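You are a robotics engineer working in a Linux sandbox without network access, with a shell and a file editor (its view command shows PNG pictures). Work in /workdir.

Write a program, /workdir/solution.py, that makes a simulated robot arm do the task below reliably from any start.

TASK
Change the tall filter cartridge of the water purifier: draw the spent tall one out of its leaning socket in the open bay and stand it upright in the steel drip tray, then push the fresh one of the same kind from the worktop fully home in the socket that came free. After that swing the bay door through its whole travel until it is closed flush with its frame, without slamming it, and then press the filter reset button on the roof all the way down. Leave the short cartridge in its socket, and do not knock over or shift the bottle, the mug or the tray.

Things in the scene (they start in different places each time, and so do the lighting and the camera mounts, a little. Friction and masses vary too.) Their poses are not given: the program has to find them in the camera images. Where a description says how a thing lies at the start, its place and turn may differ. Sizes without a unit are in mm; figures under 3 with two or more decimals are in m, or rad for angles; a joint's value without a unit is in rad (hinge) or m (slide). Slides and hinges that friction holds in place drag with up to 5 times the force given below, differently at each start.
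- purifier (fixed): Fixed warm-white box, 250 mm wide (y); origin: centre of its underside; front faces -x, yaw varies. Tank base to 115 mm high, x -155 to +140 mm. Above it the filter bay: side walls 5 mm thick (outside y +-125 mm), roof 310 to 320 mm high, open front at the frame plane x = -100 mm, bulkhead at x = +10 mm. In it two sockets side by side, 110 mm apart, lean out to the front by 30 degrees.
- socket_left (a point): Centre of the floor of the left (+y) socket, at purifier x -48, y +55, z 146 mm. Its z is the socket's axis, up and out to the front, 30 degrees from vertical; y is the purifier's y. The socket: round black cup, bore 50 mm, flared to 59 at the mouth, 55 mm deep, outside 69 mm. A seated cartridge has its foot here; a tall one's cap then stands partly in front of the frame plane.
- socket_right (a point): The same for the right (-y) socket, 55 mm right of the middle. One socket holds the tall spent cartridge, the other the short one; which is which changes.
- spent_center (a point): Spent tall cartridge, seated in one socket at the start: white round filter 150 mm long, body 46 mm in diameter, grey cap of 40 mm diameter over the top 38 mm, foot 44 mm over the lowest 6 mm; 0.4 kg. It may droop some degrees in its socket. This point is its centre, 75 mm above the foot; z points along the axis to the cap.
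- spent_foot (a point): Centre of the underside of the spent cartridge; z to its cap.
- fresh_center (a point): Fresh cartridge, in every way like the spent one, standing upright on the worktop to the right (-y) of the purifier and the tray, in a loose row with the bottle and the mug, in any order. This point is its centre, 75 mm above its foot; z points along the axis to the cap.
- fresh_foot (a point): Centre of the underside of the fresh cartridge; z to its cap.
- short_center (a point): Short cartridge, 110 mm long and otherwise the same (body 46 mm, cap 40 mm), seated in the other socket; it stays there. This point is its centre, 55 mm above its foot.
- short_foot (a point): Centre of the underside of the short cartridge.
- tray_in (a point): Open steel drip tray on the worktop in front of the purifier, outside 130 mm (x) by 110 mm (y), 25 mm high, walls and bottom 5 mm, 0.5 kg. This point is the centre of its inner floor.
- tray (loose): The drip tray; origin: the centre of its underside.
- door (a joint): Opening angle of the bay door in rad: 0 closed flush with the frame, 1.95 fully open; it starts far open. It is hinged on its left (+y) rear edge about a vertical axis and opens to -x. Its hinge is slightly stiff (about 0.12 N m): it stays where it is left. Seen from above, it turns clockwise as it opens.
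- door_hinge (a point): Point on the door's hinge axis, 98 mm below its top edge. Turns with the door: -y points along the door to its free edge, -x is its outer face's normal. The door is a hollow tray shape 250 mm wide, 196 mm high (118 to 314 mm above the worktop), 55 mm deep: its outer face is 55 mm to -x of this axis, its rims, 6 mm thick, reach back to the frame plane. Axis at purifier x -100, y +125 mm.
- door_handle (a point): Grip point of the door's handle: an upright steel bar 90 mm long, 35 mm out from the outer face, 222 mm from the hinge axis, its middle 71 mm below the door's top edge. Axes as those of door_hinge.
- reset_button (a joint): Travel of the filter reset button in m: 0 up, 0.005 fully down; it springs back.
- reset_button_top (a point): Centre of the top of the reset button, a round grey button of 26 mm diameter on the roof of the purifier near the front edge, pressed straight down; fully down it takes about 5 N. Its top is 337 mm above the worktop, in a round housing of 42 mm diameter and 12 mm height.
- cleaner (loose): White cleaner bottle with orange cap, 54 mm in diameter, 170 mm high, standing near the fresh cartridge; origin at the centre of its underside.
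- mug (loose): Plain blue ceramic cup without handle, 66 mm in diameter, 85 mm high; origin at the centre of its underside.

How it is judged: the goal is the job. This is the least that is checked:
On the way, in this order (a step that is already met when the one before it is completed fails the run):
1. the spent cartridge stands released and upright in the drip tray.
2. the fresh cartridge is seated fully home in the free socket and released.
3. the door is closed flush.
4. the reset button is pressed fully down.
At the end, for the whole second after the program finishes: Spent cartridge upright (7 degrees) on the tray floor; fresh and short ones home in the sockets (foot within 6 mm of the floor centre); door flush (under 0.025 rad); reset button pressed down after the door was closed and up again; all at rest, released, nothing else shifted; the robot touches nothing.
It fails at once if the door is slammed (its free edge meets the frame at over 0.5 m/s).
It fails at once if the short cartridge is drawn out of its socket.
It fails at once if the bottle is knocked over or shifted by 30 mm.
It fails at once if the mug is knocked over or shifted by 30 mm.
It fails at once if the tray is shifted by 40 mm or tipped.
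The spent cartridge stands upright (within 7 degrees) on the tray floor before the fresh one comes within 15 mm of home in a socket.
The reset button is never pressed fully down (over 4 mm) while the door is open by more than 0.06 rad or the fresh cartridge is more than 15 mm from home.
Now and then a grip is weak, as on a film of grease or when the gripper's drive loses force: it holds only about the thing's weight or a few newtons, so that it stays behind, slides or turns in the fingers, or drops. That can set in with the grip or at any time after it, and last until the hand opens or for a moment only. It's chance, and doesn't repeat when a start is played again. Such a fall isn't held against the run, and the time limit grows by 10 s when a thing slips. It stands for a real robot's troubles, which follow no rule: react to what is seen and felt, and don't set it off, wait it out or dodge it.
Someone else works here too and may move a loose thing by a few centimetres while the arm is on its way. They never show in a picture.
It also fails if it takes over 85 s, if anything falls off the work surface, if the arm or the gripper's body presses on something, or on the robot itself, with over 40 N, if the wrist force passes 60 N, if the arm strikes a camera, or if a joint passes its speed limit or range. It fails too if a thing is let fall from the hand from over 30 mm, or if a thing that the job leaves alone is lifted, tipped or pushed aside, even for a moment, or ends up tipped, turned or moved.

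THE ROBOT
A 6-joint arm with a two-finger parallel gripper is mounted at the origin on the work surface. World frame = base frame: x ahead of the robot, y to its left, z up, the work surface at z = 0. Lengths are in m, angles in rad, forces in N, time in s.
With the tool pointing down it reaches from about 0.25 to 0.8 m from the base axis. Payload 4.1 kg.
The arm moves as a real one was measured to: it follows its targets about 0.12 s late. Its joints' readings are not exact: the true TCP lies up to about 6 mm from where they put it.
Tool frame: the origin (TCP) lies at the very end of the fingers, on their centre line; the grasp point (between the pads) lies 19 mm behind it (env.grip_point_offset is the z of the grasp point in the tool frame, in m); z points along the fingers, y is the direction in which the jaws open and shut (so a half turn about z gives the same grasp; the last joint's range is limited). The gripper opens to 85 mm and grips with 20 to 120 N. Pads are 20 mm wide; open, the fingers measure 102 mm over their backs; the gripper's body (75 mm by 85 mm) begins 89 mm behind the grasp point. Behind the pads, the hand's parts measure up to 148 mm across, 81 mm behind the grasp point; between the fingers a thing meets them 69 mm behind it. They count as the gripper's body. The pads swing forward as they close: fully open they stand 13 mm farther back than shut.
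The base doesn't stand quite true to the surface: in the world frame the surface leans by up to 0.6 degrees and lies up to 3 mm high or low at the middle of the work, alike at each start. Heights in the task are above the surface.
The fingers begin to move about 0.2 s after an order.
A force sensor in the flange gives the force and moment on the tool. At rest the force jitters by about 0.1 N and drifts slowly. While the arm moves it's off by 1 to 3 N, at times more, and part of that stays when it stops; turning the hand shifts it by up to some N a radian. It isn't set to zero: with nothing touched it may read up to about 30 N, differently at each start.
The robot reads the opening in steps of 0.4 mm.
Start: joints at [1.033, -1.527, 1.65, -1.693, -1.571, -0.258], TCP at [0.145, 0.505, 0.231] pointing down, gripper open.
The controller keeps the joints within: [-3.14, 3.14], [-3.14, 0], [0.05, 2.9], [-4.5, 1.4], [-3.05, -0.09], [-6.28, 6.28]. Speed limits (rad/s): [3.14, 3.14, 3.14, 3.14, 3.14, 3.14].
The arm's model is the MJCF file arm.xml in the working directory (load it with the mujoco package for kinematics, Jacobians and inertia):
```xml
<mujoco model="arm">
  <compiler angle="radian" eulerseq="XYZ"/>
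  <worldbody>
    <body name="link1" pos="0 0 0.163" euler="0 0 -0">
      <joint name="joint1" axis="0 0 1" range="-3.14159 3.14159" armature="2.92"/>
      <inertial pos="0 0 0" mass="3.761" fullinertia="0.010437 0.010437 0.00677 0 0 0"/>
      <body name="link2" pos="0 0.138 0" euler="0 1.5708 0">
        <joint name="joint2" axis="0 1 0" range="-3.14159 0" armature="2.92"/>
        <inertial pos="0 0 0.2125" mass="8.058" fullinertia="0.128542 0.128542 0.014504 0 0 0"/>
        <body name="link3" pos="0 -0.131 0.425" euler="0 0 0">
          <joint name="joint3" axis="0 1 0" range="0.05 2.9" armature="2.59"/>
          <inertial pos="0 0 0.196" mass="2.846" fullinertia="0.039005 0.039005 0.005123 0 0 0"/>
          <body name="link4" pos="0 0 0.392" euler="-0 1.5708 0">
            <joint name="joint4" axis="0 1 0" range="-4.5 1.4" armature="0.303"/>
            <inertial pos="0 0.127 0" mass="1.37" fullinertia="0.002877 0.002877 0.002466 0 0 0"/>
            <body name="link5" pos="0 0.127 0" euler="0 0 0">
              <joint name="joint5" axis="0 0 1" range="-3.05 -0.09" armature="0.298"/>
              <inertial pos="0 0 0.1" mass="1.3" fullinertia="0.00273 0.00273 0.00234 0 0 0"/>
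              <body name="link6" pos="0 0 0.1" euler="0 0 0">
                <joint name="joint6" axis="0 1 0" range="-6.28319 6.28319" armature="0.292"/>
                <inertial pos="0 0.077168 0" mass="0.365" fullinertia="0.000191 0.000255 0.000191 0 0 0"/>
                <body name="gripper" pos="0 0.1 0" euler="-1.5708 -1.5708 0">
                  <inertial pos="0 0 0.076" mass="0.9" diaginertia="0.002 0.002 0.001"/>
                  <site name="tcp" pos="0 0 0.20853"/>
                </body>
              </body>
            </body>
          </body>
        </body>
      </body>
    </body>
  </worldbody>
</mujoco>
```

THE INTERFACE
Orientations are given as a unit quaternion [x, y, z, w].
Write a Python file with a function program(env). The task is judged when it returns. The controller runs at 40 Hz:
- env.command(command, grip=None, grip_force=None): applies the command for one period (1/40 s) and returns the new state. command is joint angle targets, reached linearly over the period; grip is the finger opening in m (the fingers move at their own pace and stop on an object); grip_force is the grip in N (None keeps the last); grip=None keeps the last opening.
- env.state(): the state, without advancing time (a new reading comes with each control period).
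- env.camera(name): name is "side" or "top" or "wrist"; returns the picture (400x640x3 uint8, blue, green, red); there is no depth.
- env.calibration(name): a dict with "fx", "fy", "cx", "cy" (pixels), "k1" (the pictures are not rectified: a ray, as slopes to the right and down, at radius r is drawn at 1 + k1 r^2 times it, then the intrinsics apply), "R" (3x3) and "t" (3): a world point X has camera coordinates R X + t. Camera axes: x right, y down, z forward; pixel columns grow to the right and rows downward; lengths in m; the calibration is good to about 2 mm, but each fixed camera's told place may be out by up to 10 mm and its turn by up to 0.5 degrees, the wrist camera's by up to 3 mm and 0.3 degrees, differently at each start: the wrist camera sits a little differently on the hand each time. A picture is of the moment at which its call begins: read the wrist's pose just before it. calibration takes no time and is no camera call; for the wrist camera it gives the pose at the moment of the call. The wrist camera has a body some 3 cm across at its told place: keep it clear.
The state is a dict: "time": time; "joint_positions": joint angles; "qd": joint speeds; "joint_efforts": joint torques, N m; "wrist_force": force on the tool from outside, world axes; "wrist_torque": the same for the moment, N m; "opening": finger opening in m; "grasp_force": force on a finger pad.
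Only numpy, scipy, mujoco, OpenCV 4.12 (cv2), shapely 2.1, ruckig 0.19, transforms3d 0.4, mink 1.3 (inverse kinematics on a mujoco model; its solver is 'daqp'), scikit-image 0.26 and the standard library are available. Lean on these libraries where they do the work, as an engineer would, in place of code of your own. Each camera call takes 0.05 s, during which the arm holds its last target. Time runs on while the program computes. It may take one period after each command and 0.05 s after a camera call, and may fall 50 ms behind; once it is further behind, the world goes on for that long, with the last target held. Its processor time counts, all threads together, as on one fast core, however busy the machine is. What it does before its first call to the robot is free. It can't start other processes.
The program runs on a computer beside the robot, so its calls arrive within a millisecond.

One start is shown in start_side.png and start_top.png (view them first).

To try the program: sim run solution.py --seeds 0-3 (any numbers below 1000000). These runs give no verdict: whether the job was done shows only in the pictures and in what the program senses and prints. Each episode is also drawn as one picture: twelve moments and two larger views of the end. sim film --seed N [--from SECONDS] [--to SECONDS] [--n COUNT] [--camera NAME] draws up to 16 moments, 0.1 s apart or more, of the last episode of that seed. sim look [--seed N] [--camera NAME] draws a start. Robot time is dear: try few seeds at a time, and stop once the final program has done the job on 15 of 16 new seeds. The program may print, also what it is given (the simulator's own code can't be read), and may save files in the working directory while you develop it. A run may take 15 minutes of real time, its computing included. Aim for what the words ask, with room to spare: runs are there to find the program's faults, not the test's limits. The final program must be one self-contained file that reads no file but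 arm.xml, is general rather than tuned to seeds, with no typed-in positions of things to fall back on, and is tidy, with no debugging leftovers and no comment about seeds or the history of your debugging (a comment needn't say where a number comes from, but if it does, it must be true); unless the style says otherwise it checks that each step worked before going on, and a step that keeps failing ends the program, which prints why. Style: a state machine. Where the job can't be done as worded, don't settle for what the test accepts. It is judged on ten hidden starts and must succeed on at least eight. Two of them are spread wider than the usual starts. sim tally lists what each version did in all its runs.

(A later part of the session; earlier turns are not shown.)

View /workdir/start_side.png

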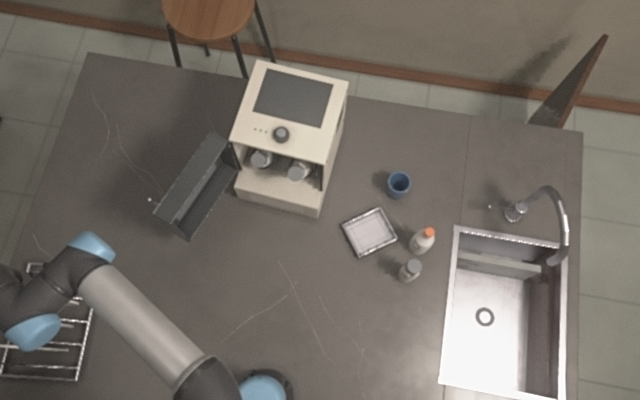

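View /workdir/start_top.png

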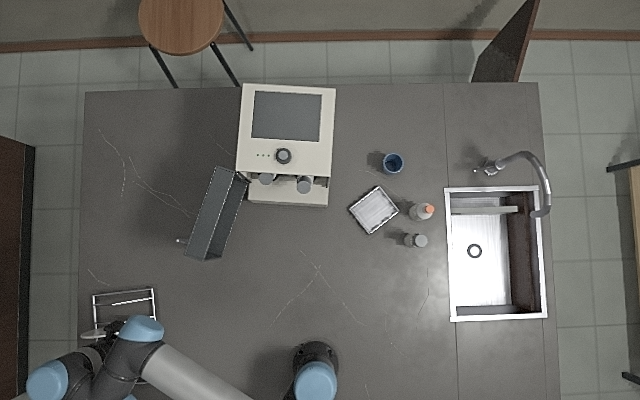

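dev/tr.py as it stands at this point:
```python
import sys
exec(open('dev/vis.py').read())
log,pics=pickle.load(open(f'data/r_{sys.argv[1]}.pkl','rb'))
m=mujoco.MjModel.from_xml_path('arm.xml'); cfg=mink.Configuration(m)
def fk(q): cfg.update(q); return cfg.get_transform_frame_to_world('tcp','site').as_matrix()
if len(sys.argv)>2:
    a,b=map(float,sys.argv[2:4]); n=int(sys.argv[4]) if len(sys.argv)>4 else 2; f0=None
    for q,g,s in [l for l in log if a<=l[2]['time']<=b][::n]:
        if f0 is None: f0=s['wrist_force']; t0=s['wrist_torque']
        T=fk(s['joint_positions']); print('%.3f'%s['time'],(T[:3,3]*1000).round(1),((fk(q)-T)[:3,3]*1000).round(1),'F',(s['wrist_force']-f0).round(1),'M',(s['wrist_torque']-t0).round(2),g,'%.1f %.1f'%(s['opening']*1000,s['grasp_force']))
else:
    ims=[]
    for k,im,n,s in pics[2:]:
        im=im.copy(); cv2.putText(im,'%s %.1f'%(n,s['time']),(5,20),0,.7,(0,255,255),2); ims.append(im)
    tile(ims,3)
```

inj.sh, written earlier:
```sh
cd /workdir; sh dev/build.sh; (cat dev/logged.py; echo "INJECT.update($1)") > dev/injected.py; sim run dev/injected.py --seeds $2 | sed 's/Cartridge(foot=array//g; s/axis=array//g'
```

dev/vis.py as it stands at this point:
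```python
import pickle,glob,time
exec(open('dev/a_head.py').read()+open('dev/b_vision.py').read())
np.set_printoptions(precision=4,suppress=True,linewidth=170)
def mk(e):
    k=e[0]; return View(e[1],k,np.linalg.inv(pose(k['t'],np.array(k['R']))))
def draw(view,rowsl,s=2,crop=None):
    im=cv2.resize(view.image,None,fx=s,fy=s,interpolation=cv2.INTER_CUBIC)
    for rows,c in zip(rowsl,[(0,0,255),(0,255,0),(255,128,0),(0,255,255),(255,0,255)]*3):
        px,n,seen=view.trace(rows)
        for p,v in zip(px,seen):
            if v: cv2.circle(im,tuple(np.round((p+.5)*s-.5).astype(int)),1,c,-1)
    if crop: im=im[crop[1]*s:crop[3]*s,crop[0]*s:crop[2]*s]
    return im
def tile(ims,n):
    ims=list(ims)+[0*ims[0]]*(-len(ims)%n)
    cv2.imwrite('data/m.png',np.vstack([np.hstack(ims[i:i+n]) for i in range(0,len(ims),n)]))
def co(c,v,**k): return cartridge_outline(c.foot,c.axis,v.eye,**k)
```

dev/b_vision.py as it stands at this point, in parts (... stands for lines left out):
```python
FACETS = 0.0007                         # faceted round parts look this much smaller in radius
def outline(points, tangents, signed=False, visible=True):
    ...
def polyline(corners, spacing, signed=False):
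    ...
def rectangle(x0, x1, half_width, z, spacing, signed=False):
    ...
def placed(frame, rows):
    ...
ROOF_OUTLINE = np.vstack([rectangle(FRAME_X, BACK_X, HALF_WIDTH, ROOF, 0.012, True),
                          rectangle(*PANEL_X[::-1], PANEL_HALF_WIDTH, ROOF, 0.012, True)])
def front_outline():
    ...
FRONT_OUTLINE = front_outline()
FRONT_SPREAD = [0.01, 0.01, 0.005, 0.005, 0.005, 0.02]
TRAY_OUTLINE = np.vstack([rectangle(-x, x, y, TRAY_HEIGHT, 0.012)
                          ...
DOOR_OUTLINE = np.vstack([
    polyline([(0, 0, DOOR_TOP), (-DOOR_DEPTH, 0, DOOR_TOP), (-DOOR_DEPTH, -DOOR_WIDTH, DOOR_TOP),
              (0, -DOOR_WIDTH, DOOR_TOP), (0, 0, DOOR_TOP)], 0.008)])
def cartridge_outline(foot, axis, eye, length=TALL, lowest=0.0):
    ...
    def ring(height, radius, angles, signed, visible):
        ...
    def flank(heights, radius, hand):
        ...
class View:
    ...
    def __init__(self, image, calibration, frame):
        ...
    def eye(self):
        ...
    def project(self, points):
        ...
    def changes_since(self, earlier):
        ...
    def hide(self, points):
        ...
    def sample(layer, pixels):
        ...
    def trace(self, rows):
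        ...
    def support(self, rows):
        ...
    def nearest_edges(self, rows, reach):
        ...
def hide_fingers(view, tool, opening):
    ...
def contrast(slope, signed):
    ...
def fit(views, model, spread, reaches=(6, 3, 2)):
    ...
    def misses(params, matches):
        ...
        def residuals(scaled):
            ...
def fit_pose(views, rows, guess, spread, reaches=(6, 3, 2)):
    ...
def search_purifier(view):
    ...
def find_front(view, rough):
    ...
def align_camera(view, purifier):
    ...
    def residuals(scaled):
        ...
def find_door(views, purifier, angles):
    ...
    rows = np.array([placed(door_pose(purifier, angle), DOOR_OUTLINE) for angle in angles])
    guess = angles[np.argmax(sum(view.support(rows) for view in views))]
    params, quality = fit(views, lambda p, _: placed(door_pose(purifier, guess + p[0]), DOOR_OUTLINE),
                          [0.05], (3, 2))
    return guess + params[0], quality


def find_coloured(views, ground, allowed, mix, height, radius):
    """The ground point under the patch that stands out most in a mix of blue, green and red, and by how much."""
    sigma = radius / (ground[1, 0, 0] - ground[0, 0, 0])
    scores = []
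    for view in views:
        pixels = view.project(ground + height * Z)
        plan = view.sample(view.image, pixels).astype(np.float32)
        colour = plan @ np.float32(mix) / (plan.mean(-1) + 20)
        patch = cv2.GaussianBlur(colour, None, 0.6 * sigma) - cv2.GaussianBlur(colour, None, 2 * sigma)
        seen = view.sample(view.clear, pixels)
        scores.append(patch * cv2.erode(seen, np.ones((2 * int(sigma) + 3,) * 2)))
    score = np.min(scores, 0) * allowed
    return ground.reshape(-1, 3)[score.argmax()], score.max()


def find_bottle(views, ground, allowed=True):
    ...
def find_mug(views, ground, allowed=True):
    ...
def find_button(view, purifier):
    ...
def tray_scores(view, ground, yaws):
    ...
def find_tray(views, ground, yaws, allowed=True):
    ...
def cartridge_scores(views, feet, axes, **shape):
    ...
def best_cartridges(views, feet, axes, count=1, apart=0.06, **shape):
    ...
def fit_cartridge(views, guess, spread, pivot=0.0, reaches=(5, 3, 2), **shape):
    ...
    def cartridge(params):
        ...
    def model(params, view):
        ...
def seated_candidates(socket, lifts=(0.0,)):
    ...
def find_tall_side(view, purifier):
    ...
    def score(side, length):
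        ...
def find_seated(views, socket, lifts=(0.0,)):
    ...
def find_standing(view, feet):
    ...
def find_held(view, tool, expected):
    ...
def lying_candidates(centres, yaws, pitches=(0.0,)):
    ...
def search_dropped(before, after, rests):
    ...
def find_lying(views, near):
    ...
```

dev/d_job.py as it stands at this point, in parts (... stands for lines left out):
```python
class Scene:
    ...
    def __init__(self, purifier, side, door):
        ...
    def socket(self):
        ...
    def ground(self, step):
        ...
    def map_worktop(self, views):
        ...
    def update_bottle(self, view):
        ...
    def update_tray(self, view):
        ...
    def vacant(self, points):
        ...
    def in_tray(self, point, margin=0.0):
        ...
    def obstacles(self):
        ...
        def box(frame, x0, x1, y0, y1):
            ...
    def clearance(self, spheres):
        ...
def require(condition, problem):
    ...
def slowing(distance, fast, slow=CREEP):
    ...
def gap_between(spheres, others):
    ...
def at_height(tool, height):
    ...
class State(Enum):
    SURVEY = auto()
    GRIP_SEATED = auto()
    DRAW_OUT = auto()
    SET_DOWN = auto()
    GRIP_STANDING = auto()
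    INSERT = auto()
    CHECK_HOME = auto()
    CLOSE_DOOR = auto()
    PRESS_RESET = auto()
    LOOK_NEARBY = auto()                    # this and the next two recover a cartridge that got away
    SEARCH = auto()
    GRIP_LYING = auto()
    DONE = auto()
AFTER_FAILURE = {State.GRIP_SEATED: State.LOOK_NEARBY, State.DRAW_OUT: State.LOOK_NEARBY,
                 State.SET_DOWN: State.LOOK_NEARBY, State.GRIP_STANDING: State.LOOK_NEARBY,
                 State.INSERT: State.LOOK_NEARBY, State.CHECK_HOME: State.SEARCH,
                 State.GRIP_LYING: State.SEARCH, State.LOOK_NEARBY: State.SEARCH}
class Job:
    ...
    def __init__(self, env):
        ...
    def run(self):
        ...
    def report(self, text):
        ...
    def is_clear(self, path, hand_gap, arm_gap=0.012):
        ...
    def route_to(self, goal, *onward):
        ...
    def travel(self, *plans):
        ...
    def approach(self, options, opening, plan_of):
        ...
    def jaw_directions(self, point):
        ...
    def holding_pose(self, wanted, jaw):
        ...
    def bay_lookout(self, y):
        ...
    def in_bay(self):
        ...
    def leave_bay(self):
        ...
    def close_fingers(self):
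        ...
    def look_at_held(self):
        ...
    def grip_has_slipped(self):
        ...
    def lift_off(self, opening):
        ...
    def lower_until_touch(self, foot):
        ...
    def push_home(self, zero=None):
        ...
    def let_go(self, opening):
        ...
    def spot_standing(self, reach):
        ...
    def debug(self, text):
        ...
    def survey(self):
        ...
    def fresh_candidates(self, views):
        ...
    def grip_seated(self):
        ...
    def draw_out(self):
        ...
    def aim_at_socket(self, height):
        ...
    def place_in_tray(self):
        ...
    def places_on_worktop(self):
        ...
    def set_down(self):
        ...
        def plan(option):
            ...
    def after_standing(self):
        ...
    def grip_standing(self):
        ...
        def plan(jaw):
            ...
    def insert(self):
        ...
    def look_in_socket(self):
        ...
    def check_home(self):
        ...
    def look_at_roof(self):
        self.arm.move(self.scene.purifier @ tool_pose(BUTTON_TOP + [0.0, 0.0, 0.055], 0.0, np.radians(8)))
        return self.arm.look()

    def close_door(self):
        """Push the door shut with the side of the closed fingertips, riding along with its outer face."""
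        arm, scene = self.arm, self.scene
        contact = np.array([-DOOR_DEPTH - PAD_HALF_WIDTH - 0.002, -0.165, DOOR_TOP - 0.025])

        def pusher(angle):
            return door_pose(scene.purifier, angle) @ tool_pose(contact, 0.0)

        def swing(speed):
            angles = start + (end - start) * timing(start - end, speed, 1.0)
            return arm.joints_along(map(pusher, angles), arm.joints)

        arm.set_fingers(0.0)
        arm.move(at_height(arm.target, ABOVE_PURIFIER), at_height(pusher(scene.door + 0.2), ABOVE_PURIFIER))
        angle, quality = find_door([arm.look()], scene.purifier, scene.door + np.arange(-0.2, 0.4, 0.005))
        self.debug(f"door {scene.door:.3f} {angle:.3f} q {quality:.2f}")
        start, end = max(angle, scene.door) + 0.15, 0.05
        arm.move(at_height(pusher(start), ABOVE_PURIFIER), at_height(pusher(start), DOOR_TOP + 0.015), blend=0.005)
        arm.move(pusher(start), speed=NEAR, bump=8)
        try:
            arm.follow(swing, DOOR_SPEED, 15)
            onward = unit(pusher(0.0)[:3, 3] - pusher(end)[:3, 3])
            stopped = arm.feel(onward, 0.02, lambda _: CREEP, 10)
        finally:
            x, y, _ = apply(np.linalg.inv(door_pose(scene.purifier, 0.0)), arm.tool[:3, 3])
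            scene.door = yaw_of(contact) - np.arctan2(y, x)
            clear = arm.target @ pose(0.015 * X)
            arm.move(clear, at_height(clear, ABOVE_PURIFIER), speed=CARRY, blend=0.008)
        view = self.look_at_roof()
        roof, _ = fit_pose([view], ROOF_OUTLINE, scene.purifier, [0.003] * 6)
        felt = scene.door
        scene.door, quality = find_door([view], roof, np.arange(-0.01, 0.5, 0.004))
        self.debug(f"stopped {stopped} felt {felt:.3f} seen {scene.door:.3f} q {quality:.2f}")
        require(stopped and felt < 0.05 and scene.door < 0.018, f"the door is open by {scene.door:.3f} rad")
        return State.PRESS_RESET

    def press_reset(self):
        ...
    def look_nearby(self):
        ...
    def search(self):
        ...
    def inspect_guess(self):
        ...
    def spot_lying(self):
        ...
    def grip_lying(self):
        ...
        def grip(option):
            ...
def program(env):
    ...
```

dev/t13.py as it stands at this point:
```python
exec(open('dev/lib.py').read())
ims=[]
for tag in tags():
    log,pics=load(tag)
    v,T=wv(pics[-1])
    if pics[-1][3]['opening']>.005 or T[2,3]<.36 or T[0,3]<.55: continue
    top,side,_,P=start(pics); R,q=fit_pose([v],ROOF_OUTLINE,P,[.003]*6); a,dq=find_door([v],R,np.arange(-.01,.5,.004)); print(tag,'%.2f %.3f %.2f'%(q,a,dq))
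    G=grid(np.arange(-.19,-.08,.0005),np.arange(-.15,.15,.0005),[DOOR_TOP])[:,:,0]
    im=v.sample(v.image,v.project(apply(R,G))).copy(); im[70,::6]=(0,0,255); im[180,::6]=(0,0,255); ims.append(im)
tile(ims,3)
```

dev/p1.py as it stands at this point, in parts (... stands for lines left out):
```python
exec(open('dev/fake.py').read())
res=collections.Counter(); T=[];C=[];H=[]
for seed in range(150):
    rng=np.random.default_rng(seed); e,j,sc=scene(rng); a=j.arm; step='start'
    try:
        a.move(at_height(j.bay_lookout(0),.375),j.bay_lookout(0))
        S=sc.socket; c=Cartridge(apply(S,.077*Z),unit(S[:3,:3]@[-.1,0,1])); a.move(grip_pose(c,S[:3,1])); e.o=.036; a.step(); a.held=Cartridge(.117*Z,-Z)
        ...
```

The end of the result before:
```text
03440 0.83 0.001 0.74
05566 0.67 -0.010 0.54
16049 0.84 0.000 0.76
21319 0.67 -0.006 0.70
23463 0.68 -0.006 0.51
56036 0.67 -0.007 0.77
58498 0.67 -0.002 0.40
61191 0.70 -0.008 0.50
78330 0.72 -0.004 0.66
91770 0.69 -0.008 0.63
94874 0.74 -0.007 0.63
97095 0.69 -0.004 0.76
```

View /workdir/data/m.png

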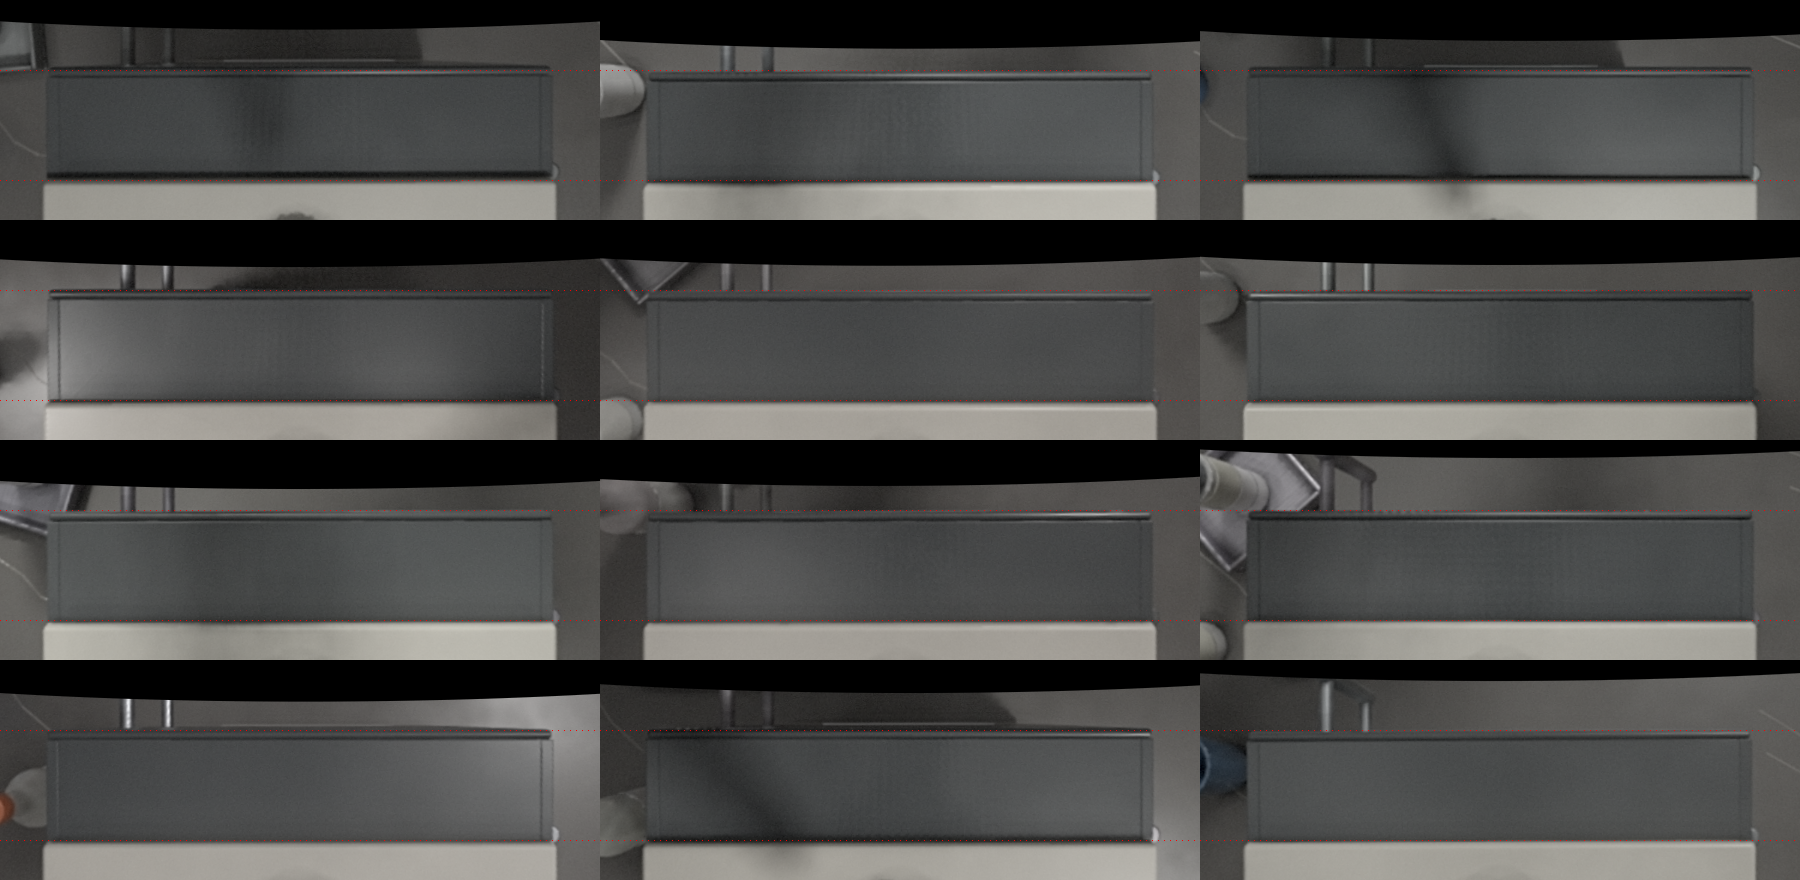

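```bash
cd /workdir; python - <<'E'
exec(open('dev/ed.py').read())
with F('b_vision.py') as f:
    f.rep("def find_coloured(",'''def find_door_ajar(view, purifier):
    """The angle of the nearly closed door, from how its outer top edge runs against the roof in one picture."""
    roof, _ = fit_pose([view], ROOF_OUTLINE, purifier, [0.003] * 6)
    edge = polyline([(-DOOR_DEPTH, y, DOOR_TOP) for y in (0, -DOOR_WIDTH)], 0.005)
    options = grid(np.arange(-0.02, 0.12, 0.002), np.arange(-0.001, 0.0045, 0.0005)).reshape(-1, 2)
    rows = np.array([placed(door_pose(roof, angle) @ pose(inset * X), edge) for angle, inset in options])
    return options[view.support(rows).argmax(), 0]


def find_coloured(''')
with F('d_job.py') as f:
    f.between("        view = self.look_at_roof()\n        roof","        return State.PRESS_RESET",'''        require(stopped and scene.door < 0.04, f"the door stopped {scene.door:.3f} rad short of its frame")
        self.debug(f"stopped {stopped} felt {scene.door:.3f}")
        scene.door = find_door_ajar(self.look_at_roof(), scene.purifier)
        self.debug(f"ajar {scene.door:.3f}")
        require(scene.door < 0.017, f"the door is ajar by {scene.door:.3f} rad")
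''').rep("np.radians(8)","np.radians(6)")
E
cat > dev/t13.py <<'E'
exec(open('dev/lib.py').read())
dp=door_pose
for tag in tags():
    log,pics=load(tag)
    v,T=wv(pics[-1])
    if pics[-1][3]['opening']>.005 or T[2,3]<.36 or T[0,3]<.55: continue
    top,side,_,P=start(pics); out=[]
    for off in (0,.025,.06):
        door_pose=lambda p,a:dp(p,a-off); out.append(find_door_ajar(v,P))
    print(tag,np.round(out,3))
E
python dev/t13.py
sh dev/inj.sh "{'61191':(2,3.85,.05,.6),'80487':(1,2.0,.0397,.5),'16049':(1,6.0,.05,.6),'91770':(2,2.6,.0397,.14)}" 103-106 > data/o.txt; grep -v "opening 0.03\|purifier \[\|button\|door 1\|tray \[" data/o.txt | cut -c1-200
```

```text
03440 [-0.002  0.022  0.058]
05566 [-0.004  0.022  0.056]
16049 [-0.     0.026  0.06 ]
21319 [-0.006  0.02   0.054]
23463 [-0.002  0.022  0.058]
56036 [-0.     0.024  0.06 ]
58498 [0.002 0.026 0.062]
61191 [-0.004  0.018  0.056]
78330 [-0.002  0.022  0.058]
91770 [-0.006  0.02   0.054]
94874 [-0.002  0.026  0.058]
97095 [-0.008  0.016  0.052]
seed 103: ran (80.34 s, 6.64 s of it while the program computed)
  peaks (forces smoothed over 0.04 s; joint_speed as a share of its limit): {'wrist_N': 16.67, 'joint_speed': 0.65}; upsets: ['fresh was moved 18 mm at 13.0 s']
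  printed:
    tag 61191
      0.0 s  SURVEY
      4.0 s  GRIP_SEATED
      5.8 s        seated ([0.0011, 0.    , 0.0011]), ([-0.051 ,  0.0047,  0.9987])) q 0.68
      7.8 s  DRAW_OUT
      9.5 s        held ([0.0024, 0.0008, 0.117 ]), ([-0.0139,  0.0024, -0.9999])) q 0.67 slide -0.0005
      9.5 s  SET_DOWN
     12.0 s        held ([0.0021, 0.0003, 0.1171]), ([-0.01  ,  0.0093, -0.9999])) q 0.64 slide 0.0000
     13.4 s        held ([0.0021, 0.0001, 0.1169]), ([-0.0107,  0.0098, -0.9999])) q 0.57 slide -0.0002
     15.6 s        touch 0.0037
     17.0 s        standing [ 0.4399 -0.1625  0.0078] q 0.53
     17.0 s  GRIP_STANDING
     18.3 s        standing [ 0.4571 -0.3697  0.0028] q 0.69
     19.2 s        standing [ 0.4571 -0.3699  0.0029] q 0.67
     20.3 s        standing [ 0.4571 -0.3698  0.0029] q 0.63
     21.6 s        held ([0.    , 0.0008, 0.1178]), ([ 0.001 , -0.0009, -1.    ])) q 0.66 slide 0.0001
     21.6 s  INSERT
     24.7 s  ** injected (2, 3.85, 0.05, 0.6)
     24.8 s        held ([0.0008, 0.0008, 0.1177]), ([-0.0038,  0.0038, -1.    ])) q 0.71 slide -0.0002
     26.0 s  INSERT failed: the cartridge slipped out of the fingers
     26.0 s  LOOK_NEARBY
     28.1 s        socket ([0.0002, 0.0005, 0.0406]), ([-0.0238,  0.0353,  0.9991])) q 0.14
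     28.1 s  LOOK_NEARBY failed: the cartridge is not in the socket
     28.1 s  SEARCH
     31.1 s        guesses [(([ 0.4406, -0.037 ,  0.0258]), ([-0.9848, -0.1736,  0.    ])), 0.511430404395311), (([0.5407, 0.025 , 0.1408]), ([0., 1., 0.])), 0.2710399605456458)]
     35.3 s        lying ([ 0.4408, -0.0385,  0.0195]), ([-0.9917, -0.118 ,  0.051 ])) q 0.61
     35.3 s  GRIP_LYING
     37.8 s        lying ([ 0.4418, -0.0378,  0.0226]), ([-0.992 , -0.1258,  0.0077])) q 0.69
     40.7 s        opening 0.0409 force 70.4
     41.4 s        held ([-0.0827,  0.001 ,  0.0306]), ([ 0.9429,  0.0064, -0.3331])) q 0.56 slide 0.0017
     41.4 s  SET_DOWN
     44.0 s        held ([-0.0856,  0.0007,  0.0291]), ([ 0.9653,  0.0068, -0.2611])) q 0.70 slide 0.0018
     45.1 s        held ([-0.086 ,  0.0011,  0.029 ]), ([ 0.9661,  0.004 , -0.2581])) q 0.71 slide 0.0003
     47.9 s        touch -0.0045
     49.3 s        standing [ 0.3906 -0.0281 -0.0018] q 0.74
     49.3 s  GRIP_STANDING
     51.1 s        standing [ 0.3919 -0.0246 -0.0013] q 0.67
     52.0 s        standing [ 0.3921 -0.0246 -0.0008] q 0.67
     53.1 s        standing [ 0.392  -0.0248 -0.    ] q 0.53
     54.5 s        held ([0.0008, 0.0007, 0.1164]), ([-0.0053,  0.0011, -1.    ])) q 0.65 slide -0.0005
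     54.5 s  INSERT
     57.0 s        held ([0.0017, 0.0007, 0.1156]), ([-0.0118,  0.0055, -0.9999])) q 0.66 slide -0.0007
     61.8 s        stopped True short -0.0014
     62.3 s  CHECK_HOME
     64.0 s        socket ([0.002 , 0.    , 0.0067]), ([-0.1261, -0.0022,  0.992 ])) q 0.81
     64.0 s  CLOSE_DOOR
     73.7 s        stopped True felt 0.005
     74.7 s        ajar -0.004
     74.7 s  PRESS_RESET
     79.0 s        touch 0.0002 stroke 0.0043
     79.0 s  Done: cartridge changed, door closed, reset pressed.
seed 104: ran (67.96 s, 6.01 s of it while the program computed)
  peaks (forces smoothed over 0.04 s; joint_speed as a share of its limit): {'wrist_N': 22.24, 'joint_speed': 0.65}
  printed:
    tag 80487
      0.0 s  SURVEY
      3.6 s  GRIP_SEATED
      5.4 s        seated ([0.0005, 0.0003, 0.0012]), ([-0.0281, -0.0106,  0.9995])) q 0.65
      7.3 s  DRAW_OUT
      9.0 s        held ([-0.0002, -0.0009,  0.1171]), ([ 0.0046,  0.0032, -1.    ])) q 0.63 slide -0.0004
      9.0 s  SET_DOWN
      9.3 s  ** injected (1, 2.0, 0.0397, 0.5)
     10.3 s  SET_DOWN failed: the cartridge slipped out of the fingers
     10.3 s  LOOK_NEARBY
     11.1 s        standing [ 0.4231  0.0603 -0.0009] q 0.26
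     11.1 s  LOOK_NEARBY failed: no upright cartridge is seen there
     11.1 s  SEARCH
     13.8 s        guesses [(([0.3396, 0.0514, 0.0222]), ([1., 0., 0.])), 0.5752601586349619)]
     17.8 s        lying ([0.3384, 0.0572, 0.0236]), ([ 0.9981, -0.0591, -0.0151])) q 0.68
     17.8 s  GRIP_LYING
     21.5 s        lying ([0.3312, 0.0572, 0.0218]), ([ 0.9981, -0.0561,  0.0253])) q 0.59
     22.7 s        lying ([0.3313, 0.057 , 0.0216]), ([ 0.9982, -0.0542,  0.0244])) q 0.60
     25.5 s        opening 0.0409 force 69.2
     26.2 s        held ([-0.0918, -0.0006, -0.0045]), ([ 0.9995,  0.0005, -0.0303])) q 0.59 slide -0.0010
     26.2 s  SET_DOWN
     29.7 s        held ([-0.0919, -0.0009, -0.0042]), ([ 0.9996,  0.0031, -0.0287])) q 0.74 slide 0.0001
     31.1 s        held ([-0.0919, -0.001 , -0.0039]), ([ 0.9996,  0.0044, -0.0284])) q 0.75 slide 0.0000
     33.7 s        touch -0.0010
     35.1 s        standing [ 0.4057 -0.1816  0.0026] q 0.74
     35.1 s  GRIP_STANDING
     37.9 s        standing [ 0.6218 -0.2498 -0.0016] q 0.58
     38.8 s        standing [ 0.6221 -0.2499 -0.0011] q 0.65
     39.9 s        standing [ 0.6223 -0.2502 -0.0004] q 0.61
     41.2 s        held ([0.0007, 0.0001, 0.1162]), ([-0.0057, -0.0035, -1.    ])) q 0.74 slide -0.0008
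     41.2 s  INSERT
     44.7 s        held ([0.0015, 0.0001, 0.1154]), ([-0.0096, -0.0043, -0.9999])) q 0.68 slide -0.0007
     49.5 s        stopped True short 0.0000
     50.0 s  CHECK_HOME
     51.8 s        socket ([0.0015, 0.0003, 0.0019]), ([-0.0709, -0.01  ,  0.9974])) q 0.82
     51.8 s  CLOSE_DOOR
     61.3 s        stopped True felt 0.000
     62.3 s        ajar -0.000
     62.3 s  PRESS_RESET
     66.7 s        touch 0.0002 stroke 0.0040
     66.7 s  Done: cartridge changed, door closed, reset pressed.
seed 105: ran (33.77 s, 5.07 s of it while the program computed)
  peaks (forces smoothed over 0.04 s; joint_speed as a share of its limit): {'wrist_N': 45.11, 'joint_speed': 0.65}
  printed:
    tag 16049
      0.0 s  SURVEY
      3.6 s  GRIP_SEATED
      5.4 s        seated ([ 0.0013, -0.    ,  0.0011]), ([-0.0584, -0.0016,  0.9983])) q 0.53
      7.3 s  DRAW_OUT
      9.0 s        held ([0.0017, 0.0009, 0.1174]), ([-0.0054,  0.0018, -1.    ])) q 0.58 slide -0.0002
      9.0 s  SET_DOWN
     12.0 s        held ([0.0011, 0.001 , 0.1177]), ([-0.    ,  0.0049, -1.    ])) q 0.64 slide 0.0002
     13.2 s  ** injected (1, 6.0, 0.05, 0.6)
     13.3 s        held ([0.0009, 0.0012, 0.1175]), ([ 0.0003,  0.0052, -1.    ])) q 0.55 slide -0.0001
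     14.2 s        touch 0.0322
     14.3 s  SET_DOWN failed: the cartridge slipped out of the fingers
     14.3 s  LOOK_NEARBY
     15.8 s        standing [ 0.4259 -0.1751  0.0034] q 0.42
     15.8 s  GRIP_STANDING
     16.9 s        standing [ 0.4828 -0.1572  0.0033] q 0.30
     16.9 s  GRIP_STANDING failed: no upright cartridge is seen there
     16.9 s  LOOK_NEARBY
     17.9 s        standing [ 0.4333 -0.1791  0.0034] q 0.24
     17.9 s  LOOK_NEARBY failed: no upright cartridge is seen there
     17.9 s  SEARCH
     21.0 s        guesses [(([ 0.6814, -0.2432,  0.0213]), ([0.1736, 0.9848, 0.    ])), 0.510286799793677), (([0.7441, 0.0091, 0.0213]), ([-0.342 , -0.9397,  0.    ])), 0.21801496290325117)]
     25.5 s        lying ([ 0.6756, -0.2441,  0.0162]), ([0.2343, 0.9718, 0.028 ])) q 0.71
     25.5 s  GRIP_LYING
     28.4 s        lying ([ 0.6754, -0.2498,  0.0181]), ([0.2386, 0.9711, 0.0107])) q 0.64
     31.2 s        opening 0.0409 force 72.2
     31.9 s        held ([-0.0926,  0.0012, -0.0036]), ([ 0.9993,  0.006 , -0.037 ])) q 0.54 slide 0.0007
     31.9 s  SET_DOWN
     31.9 s  SET_DOWN failed: there is no clear way to [ 0.44  -0.21   0.196]
     31.9 s  SET_DOWN
     31.9 s  SET_DOWN failed: there is no clear way to [ 0.44  -0.21   0.196]
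     31.9 s  SET_DOWN
     31.9 s  SET_DOWN failed: there is no clear way to [ 0.44  -0.21   0.196]
     31.9 s  Giving up: SET_DOWN failed 4 times, last because there is no clear way to [ 0.44  -0.21   0.196].
seed 106: ran (51.88 s, 3.03 s of it while the program computed)
  peaks (forces smoothed over 0.04 s; joint_speed as a share of its limit): {'wrist_N': 14.26, 'joint_speed': 0.63}
  printed:
    tag 91770
      0.0 s  SURVEY
      3.8 s  GRIP_SEATED
      5.6 s        seated ([ 0.0003, -0.    ,  0.0004]), ([-0.0143,  0.0055,  0.9999])) q 0.59
      7.5 s  DRAW_OUT
      9.2 s        held ([-0.0001,  0.0005,  0.117 ]), ([ 0.0015,  0.0012, -1.    ])) q 0.57 slide -0.0006
      9.2 s  SET_DOWN
     11.8 s        held ([-0.0002, -0.0002,  0.1164]), ([ 0.0035,  0.0049, -1.    ])) q 0.65 slide -0.0006
     13.2 s        held ([-0.0005,  0.0001,  0.116 ]), ([ 0.008,  0.004, -1.   ])) q 0.70 slide -0.0004
     15.4 s        touch 0.0032
     16.9 s        standing [ 0.4211 -0.1522  0.0071] q 0.52
     16.9 s  GRIP_STANDING
     18.2 s        standing [ 0.5206 -0.2768  0.0021] q 0.68
     19.1 s        standing [ 0.5207 -0.277   0.0022] q 0.68
     20.1 s        standing [ 0.521  -0.2771  0.0023] q 0.65
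     21.5 s        held ([ 0.0001, -0.0001,  0.1175]), ([-0.0016,  0.0035, -1.    ])) q 0.76 slide -0.0001
     21.5 s  INSERT
     23.3 s  ** injected (2, 2.6, 0.0397, 0.14)
     24.4 s        held ([0.0189, 0.0005, 0.1137]), ([-0.1199,  0.002 , -0.9928])) q 0.65 slide -0.0024
     27.0 s        stopped True short 0.0465
     27.0 s  INSERT failed: the cartridge stopped 47 mm short of home
     27.0 s  INSERT
     29.3 s        held ([0.0224, 0.0004, 0.1137]), ([-0.1641,  0.0015, -0.9864])) q 0.74 slide 0.0006
     33.7 s        stopped True short 0.0036
     34.2 s  CHECK_HOME
     35.9 s        socket ([ 0.0002, -0.0001,  0.0043]), ([-0.0088,  0.0032,  1.    ])) q 0.85
     35.9 s  CLOSE_DOOR
     45.5 s        stopped True felt -0.018
     46.5 s        ajar -0.008
     46.5 s  PRESS_RESET
     50.6 s        touch 0.0043 stroke 0.0048
     50.6 s  Done: cartridge changed, door closed, reset pressed.
seed 103 drawn, picture: /workdir/pics/film_60_103.png
seed 104 drawn, picture: /workdir/pics/film_60_104.png
seed 105 drawn, picture: /workdir/pics/film_60_105.png
seed 106 drawn, picture: /workdir/pics/film_60_106.png
4 run
```

```bash
cd /workdir; python dev/tr.py 16049 13.2 15.6 3; python dev/tr.py 91770 25.4 27.3 3; sim film --seed 105 --from 13.2 --to 17.7 --n 16 --camera wrist
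```

View /workdir/pics/film_60_105.png

```text
13.208 [ 443.5 -220.1  155.1] [ 0.3 -0.2 -0.1] F [0. 0. 0.] M [0. 0. 0.] 0.0 36.0 70.5
13.283 [ 443.5 -220.2  154.7] [ 0.2 -0.2  0.2] F [-0.   0.1  0.1] M [ 0.01 -0.01 -0.01] 0.0 36.0 70.5
13.883 [ 443.8 -220.5  155.1] [-0.   0.1 -0.1] F [-0.3 -1.   4.7] M [-0.18  0.06  0.  ] 0.0 50.0 0.6
13.958 [ 443.8 -220.4  155.1] [-0.   0.1 -0.3] F [-0.5 -0.9  4.8] M [-0.17  0.09  0.01] 0.0 50.0 0.6
14.033 [ 443.8 -220.5  154.9] [-0.   0.2 -1.9] F [-0.5 -1.1  6.3] M [-0.24  0.13  0.02] 0.0 50.0 1.3
14.108 [ 443.8 -220.5  153.7] [-0.1  0.2 -2.6] F [-0.2 -0.5  4.2] M [-0.08  0.06  0.02] 0.0 44.0 0.3
14.183 [ 444.4 -221.2  153. ] [-0.5  0.7 -0.3] F [-4.2 -5.  54.1] M [ 0.03  0.27 -0.01] 0.0 33.4 27.2
14.258 [ 446.  -221.8  155.2] [-2.1  1.2 -2.5] F [ 1.3  2.4 45.2] M [ 1.3  -0.8   0.05] 0.0 22.0 31.0
14.333 [ 446.2 -221.7  156. ] [-2.3  1.2 -3.3] F [ 2.5  4.8 49.5] M [ 2.27 -1.28  0.05] 0.064 12.5 69.1
14.408 [ 446.2 -221.7  156.2] [-2.3  1.1 -3.5] F [ 2.2  3.8 46.8] M [ 1.98 -1.19  0.04] 0.064 11.4 69.2
14.483 [ 446.2 -221.6  156.2] [-2.3  1.  -3.4] F [ 2.   3.3 42.6] M [ 1.92 -1.09  0.04] 0.064 14.0 53.2
14.558 [ 445.7 -221.7  155.8] [-1.8  1.2 -3.1] F [-0.3 -0.5 36.1] M [ 0.65 -0.33  0.  ] 0.064 24.6 16.3
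14.633 [ 445.1 -221.3  154.9] [-1.2  0.7 -2.2] F [-0.1 -0.1 22.2] M [ 0.61 -0.27  0.01] 0.064 36.0 9.1
14.708 [ 444.3 -220.8  153.7] [-0.4  0.2 -0.9] F [-0.6 -0.5  5.5] M [-0.    0.02  0.  ] 0.064 47.4 0.7
14.783 [ 443.9 -220.6  152.9] [-0.   0.  -0.2] F [ 0.3 -0.3  4.1] M [0.01 0.01 0.02] 0.064 58.4 0.0
14.858 [ 443.9 -220.6  152.8] [-0.  0. -0.] F [-0.2 -0.4  4. ] M [-0.   -0.01  0.  ] 0.064 64.1 0.0
14.933 [ 443.9 -220.6  152.7] [ 0. -0. -0.] F [-0.2 -0.1  4.7] M [ 0.27 -0.09  0.  ] 0.064 64.1 0.7
15.008 [ 443.9 -220.6  152.7] [-0.  -0.   0.6] F [ 0.1 -0.4  3.9] M [-0.01  0.   -0.02] 0.064 64.1 0.0
15.083 [ 443.8 -220.5  153.3] [ 0.1 -0.   4.2] F [ 0.1 -0.6  2.9] M [-0.   -0.01 -0.01] 0.064 64.1 0.0
15.158 [ 443.7 -220.4  156.3] [ 0.1 -0.1 11. ] F [0.5 0.  2.8] M [-0.03 -0.01 -0.01] 0.064 64.1 0.0
15.233 [ 443.7 -220.4  163.9] [ 0.2 -0.2 17.7] F [ 0.4 -0.5  2.2] M [-0.01 -0.01 -0.  ] 0.064 64.1 0.0
15.308 [ 443.8 -220.5  176.1] [ 0.1 -0.1 20.9] F [ 0.2 -0.5  3.9] M [-0.02 -0.03  0.01] 0.064 64.1 0.0
15.383 [ 444.  -220.6  190.5] [-0.1  0.1 19.4] F [0.1 0.2 4.1] M [-0.03 -0.01 -0.  ] 0.064 64.1 0.0
15.458 [ 444.1 -220.7  204. ] [-0.2  0.2 13.5] F [ 0.  -0.5  3.8] M [-0.01 -0.01 -0.02] 0.064 64.1 0.0
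15.533 [ 444.2 -220.8  213.5] [-0.2  0.2  6.4] F [-0.2 -0.7  5.2] M [-0.01 -0.01  0.  ] 0.064 64.1 0.0
25.417 [565.5 -40.2 307.4] [ 8.7  0.1 -0.4] F [0. 0. 0.] M [0. 0. 0.] 0.0 36.0 72.4
25.492 [571.4 -40.1 306.7] [ 8.1  0.1 -0.3] F [ 0.4 -0.1  0.6] M [-0.02  0.01  0.  ] 0.0 36.0 72.4
25.567 [576.9 -40.1 306. ] [ 6.   0.1 -0. ] F [ 0.8 -0.1  0.9] M [0.01 0.   0.02] 0.0 36.0 72.4
25.642 [580.8 -40.  305.4] [3.1 0.  0.5] F [0.8 0.  1.2] M [-0.01  0.01  0.  ] 0.0 36.0 72.4
25.717 [582.8 -39.9 305.2] [ 1.2 -0.   0.7] F [0.3 0.  0.6] M [ 0.    0.06 -0.  ] 0.0 36.0 72.4
25.792 [583.5 -39.9 305.2] [ 0.5 -0.   0.7] F [0.5 0.1 0.3] M [-0.01  0.08 -0.01] 0.0 36.0 72.4
25.867 [583.7 -39.9 305.2] [ 0.3 -0.   0.7] F [0.5 0.2 0.2] M [-0.02  0.1   0.  ] 0.0 36.0 72.4
25.942 [583.7 -39.9 305.3] [ 0.2 -0.   0.6] F [0.2 0.  0.2] M [-0.01  0.1   0.02] 0.0 36.0 72.4
26.017 [583.8 -39.9 305.2] [ 0.8 -0.  -0.5] F [-0.2  0.1  0.6] M [-0.01  0.1   0.02] 0.0 36.0 72.4
26.092 [584.3 -39.9 304.5] [ 1.3  0.  -1.4] F [-0.1  0.4  0.8] M [-0.01  0.07  0.02] 0.0 36.0 72.4
26.167 [585.1 -39.9 303.1] [ 1.5  0.  -1.7] F [ 0.  -0.   0.6] M [-0.02  0.09  0.01] 0.0 36.0 72.4
26.242 [586.  -39.9 301.5] [ 1.5  0.  -1.6] F [-0.2 -0.1  0.3] M [ 0.01  0.1  -0.01] 0.0 36.0 72.4
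26.317 [586.9 -39.9 299.9] [ 1.5 -0.  -1.7] F [-0.1 -0.4  0.2] M [0.   0.09 0.  ] 0.0 36.0 72.4
26.392 [587.8 -39.8 298.3] [ 1.5  0.  -1.7] F [-0.4  0.5  0. ] M [-0.    0.09  0.02] 0.0 36.0 72.4
26.467 [588.7 -39.8 296.7] [ 1.5  0.  -1.7] F [0.2 0.6 1.2] M [-0.02  0.09  0.01] 0.0 36.0 72.4
26.542 [589.7 -39.8 295. ] [ 1.5  0.  -1.7] F [ 0.1 -0.3  0.6] M [-0.01  0.07 -0.01] 0.0 36.0 72.4
26.617 [590.6 -39.8 293.4] [ 1.6  0.  -1.7] F [-0.  -0.4  1. ] M [-0.01  0.09  0.01] 0.0 36.0 72.4
26.692 [591.6 -39.7 291.9] [ 1.5  0.  -1.8] F [-1.1 -0.2  2.4] M [ 0.02 -0.33 -0.  ] 0.0 36.0 69.2
26.767 [592.8 -39.8 291. ] [ 1.  0. -2.] F [-0.8  0.   6.3] M [ 0.07 -0.72  0.04] 0.0 38.7 21.4
26.842 [593.5 -39.7 289.8] [ 0.9  0.  -1.8] F [-0.9  0.5  6.1] M [ 0.07 -0.73  0.04] 0.0 38.7 22.1
26.917 [594.2 -39.7 288.7] [ 0.9  0.  -1.7] F [-0.9 -0.1  5.8] M [ 0.08 -0.72  0.04] 0.0 38.7 22.7
26.992 [594.9 -39.7 287.6] [ 0.8  0.  -1.7] F [-0.5  0.6  6. ] M [ 0.07 -0.72  0.04] 0.0 38.7 21.3
27.067 [595.7 -39.7 287.8] [-0.5 -0.   0. ] F [0.8 0.9 8.3] M [ 0.19 -0.64  0.12] 0.0 36.0 73.4
27.142 [595.2 -39.7 287.1] [-0.7 -0.1  2. ] F [2.6 0.3 1.1] M [ 0.01 -0.72 -0.01] 0.0 36.0 73.0
27.217 [594.6 -39.7 288.2] [-2.7 -0.1  5.4] F [3.1 0.9 0.7] M [ 0.02 -0.7   0.  ] 0.0 36.0 73.0
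27.292 [592.5 -39.7 291.5] [-4.5 -0.2  8.8] F [ 1.6  0.5 -0.3] M [ 0.01 -0.    0.  ] 0.0 36.0 73.0
picture: /workdir/pics/part_0_105.png
```

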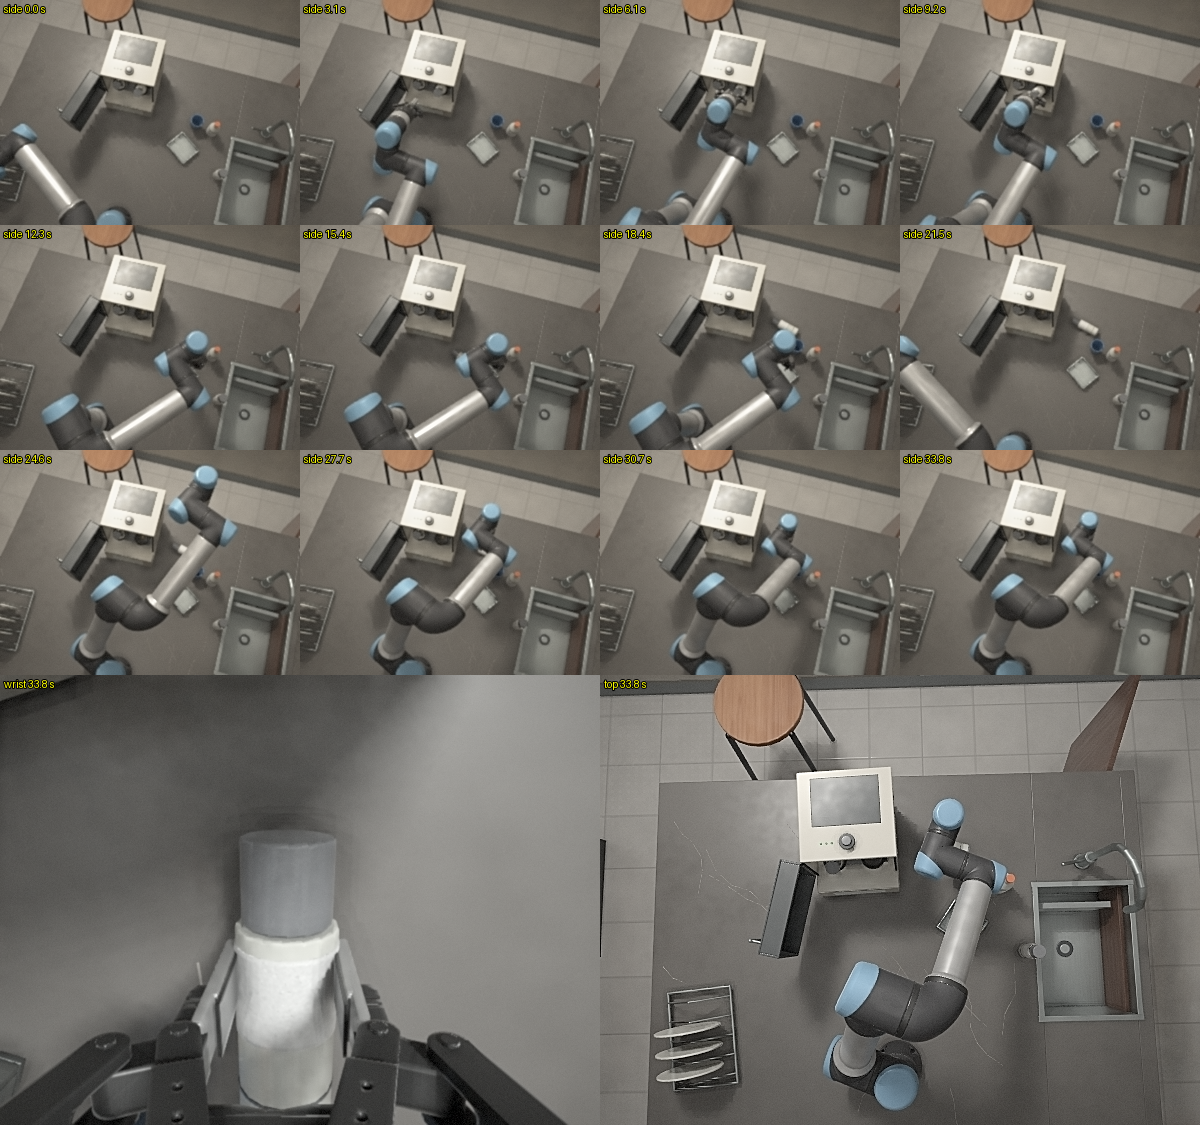

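View /workdir/pics/part_0_105.png

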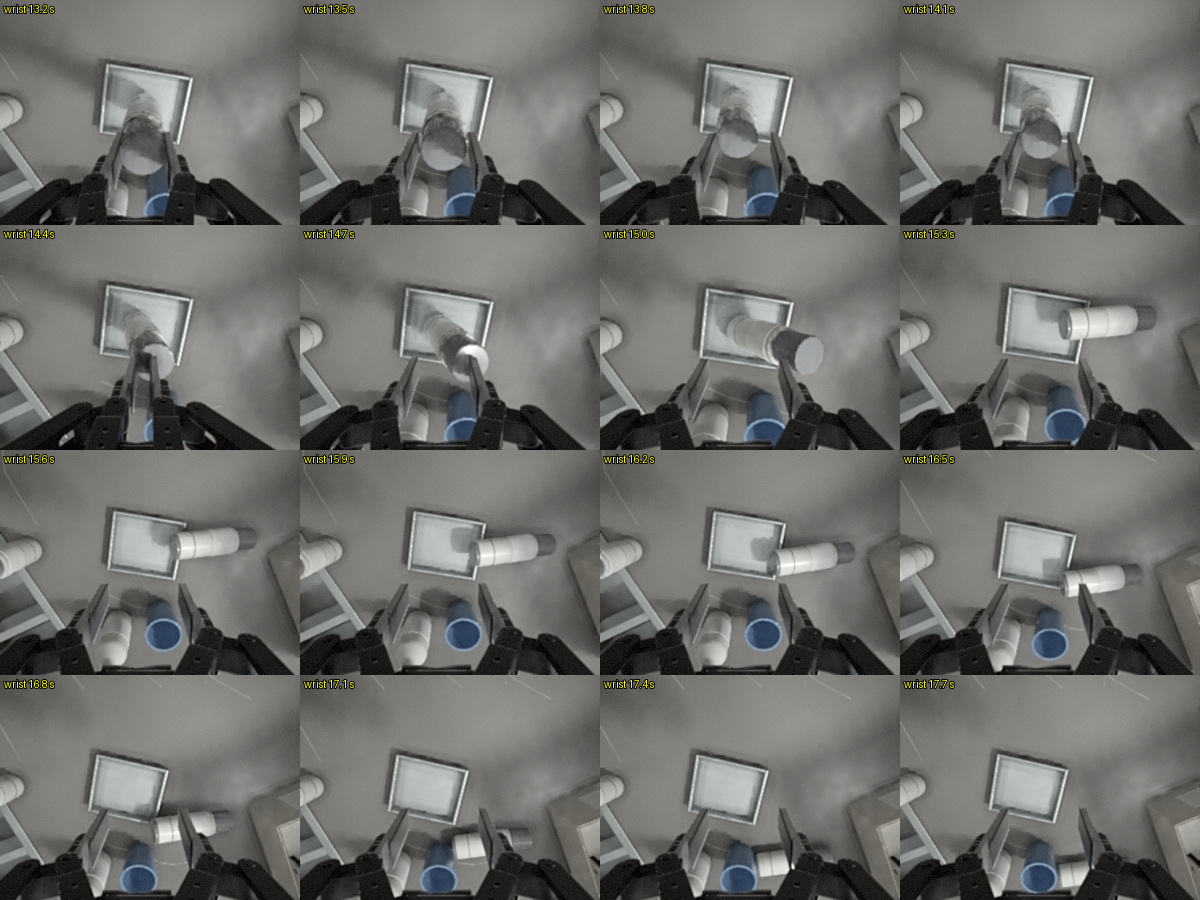

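```bash
cd /workdir; cat > dev/p3.py <<'E'
exec(open('dev/fake.py').read())
import pickle
log,pics=pickle.load(open('data/r_16049.pkl','rb'))
mk=lambda e:View(e[1],e[0],camera_pose(e[0]))
top,side=mk(pics[0]),mk(pics[1]); P,_=find_front(mk(pics[2]),search_purifier(top)); align_camera(top,P); align_camera(side,P)
e=Fake(); j=Job(e); a=j.arm; j.scene=sc=Scene(P,-1,1.8); sc.map_worktop([top,side]); sc.other=j.fresh_candidates([top,side])[0].foot
e.q=a.joints=log[-1][0]; e.o=.041; a.step(); a.target=a.forward(a.joints); a.held=Cartridge(np.array([-0.0926,0.0012,-0.0036]),np.array([0.9993,0.006,-0.037]))
foot=j.place_in_tray(); print(foot,sc.bottle,sc.mug,sc.other,a.joints)
for w in j.jaw_directions(foot):
    st=j.holding_pose(Cartridge(foot,Z),w); g=sc.clearance(a.hand_spheres(st,.072))
    try:
        end=a.solve(shifted(st,.1*Z),a.joints); path=a.joints_along([st,backed(st,.09)],end)
        L=np.array([a.arm_spheres(q) for q in path]); H=np.array([a.hand_spheres(a.forward(q),.041) for q in path])
        print(st[:3,2],'%.3f'%g,end,j.is_clear(path,0),'z %.3f self %.3f things %.3f'%((L[:,11:,2]-L[:,11:,3]).min(),gap_between(np.concatenate([L[:,11:],H],1),L[:,:6]),sc.clearance(L[:,3:].reshape(-1,4))),j.route_to(shifted(st,.1*Z),st,backed(st,.09)) is not None)
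    except Trouble as x: print(st[:3,2],x)
E
python dev/p3.py
```

```text
[ 0.442 -0.217  0.004] [ 0.567 -0.342 -0.001] [ 0.591 -0.254 -0.001] [ 0.355 -0.418 -0.001] [-0.404 -0.945  1.388 -2.018 -1.595 -1.734]
[-0.897  0.44  -0.037] the point [ 0.516 -0.255  0.099] is out of reach
[-0.753  0.657 -0.037] the point [ 0.504 -0.272  0.099] is out of reach
[-0.981  0.192 -0.037] the point [ 0.524 -0.234  0.099] is out of reach
[-0.557  0.829 -0.037] the point [ 0.487 -0.286  0.099] is out of reach
[-0.997 -0.068 -0.037] the point [ 0.525 -0.213  0.099] is out of reach
[-0.324  0.945 -0.037] 0.004 [-0.934 -0.632  0.908 -0.315 -1.264 -3.136] False z 0.048 self 0.141 things 0.044 False
[-0.945 -0.324 -0.037] -0.005 [-0.347 -0.629  0.903 -0.321 -2.247 -3.177] False z 0.048 self 0.227 things 0.019 False
[-0.068  0.997 -0.037] 0.024 [-1.037 -0.748  1.126 -0.42  -1.106 -3.129] False z 0.048 self 0.175 things 0.041 False
[-0.829 -0.557 -0.037] 0.008 [-0.266 -0.746  1.123 -0.433 -2.428 -3.19 ] False z 0.048 self 0.261 things -0.062 False
[ 0.192  0.981 -0.037] -0.015 [-1.14  -0.873  1.355 -0.527 -0.947 -3.121] False z 0.048 self 0.212 things -0.015 False
[-0.657 -0.753 -0.037] 0.016 [-0.196 -0.873  1.355 -0.556 -2.619 -3.212] False z 0.048 self 0.285 things -0.062 False
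[ 0.44   0.897 -0.037] -0.030 [-1.241 -1.007  1.588 -0.633 -0.786 -3.111] False z 0.048 self 0.228 things -0.039 False
[-0.44  -0.897 -0.037] 0.003 [-0.142 -1.013  1.6   -0.706 -2.826 -3.261] False z 0.048 self 0.258 things -0.062 False
[ 0.657  0.753 -0.037] 0.002 [-1.337 -1.15   1.822 -0.735 -0.621 -3.096] False z 0.048 self 0.226 things 0.007 False
[-0.192 -0.981 -0.037] the point [ 0.443 -0.224  0.196] is out of reach
[ 0.829  0.557 -0.037] 0.024 [-1.426 -1.307  2.054 -0.833 -0.448 -3.07 ] False z 0.048 self 0.192 things 0.064 False
[ 0.068 -0.997 -0.037] the point [ 0.439 -0.134  0.099] is out of reach
[ 0.945  0.324 -0.037] 0.024 [-1.499 -1.489  2.286 -0.941 -0.261 -3.008] False z 0.048 self 0.130 things 0.121 False
[ 0.324 -0.945 -0.037] the point [ 0.446 -0.223  0.196] is out of reach
[ 0.997  0.068 -0.037] the point [ 0.449 -0.214  0.196] is out of reach
[ 0.557 -0.829 -0.037] the point [ 0.448 -0.221  0.196] is out of reach
[ 0.981 -0.192 -0.037] the point [ 0.45  -0.216  0.196] is out of reach
[ 0.753 -0.657 -0.037] the point [ 0.449 -0.22   0.196] is out of reach
```

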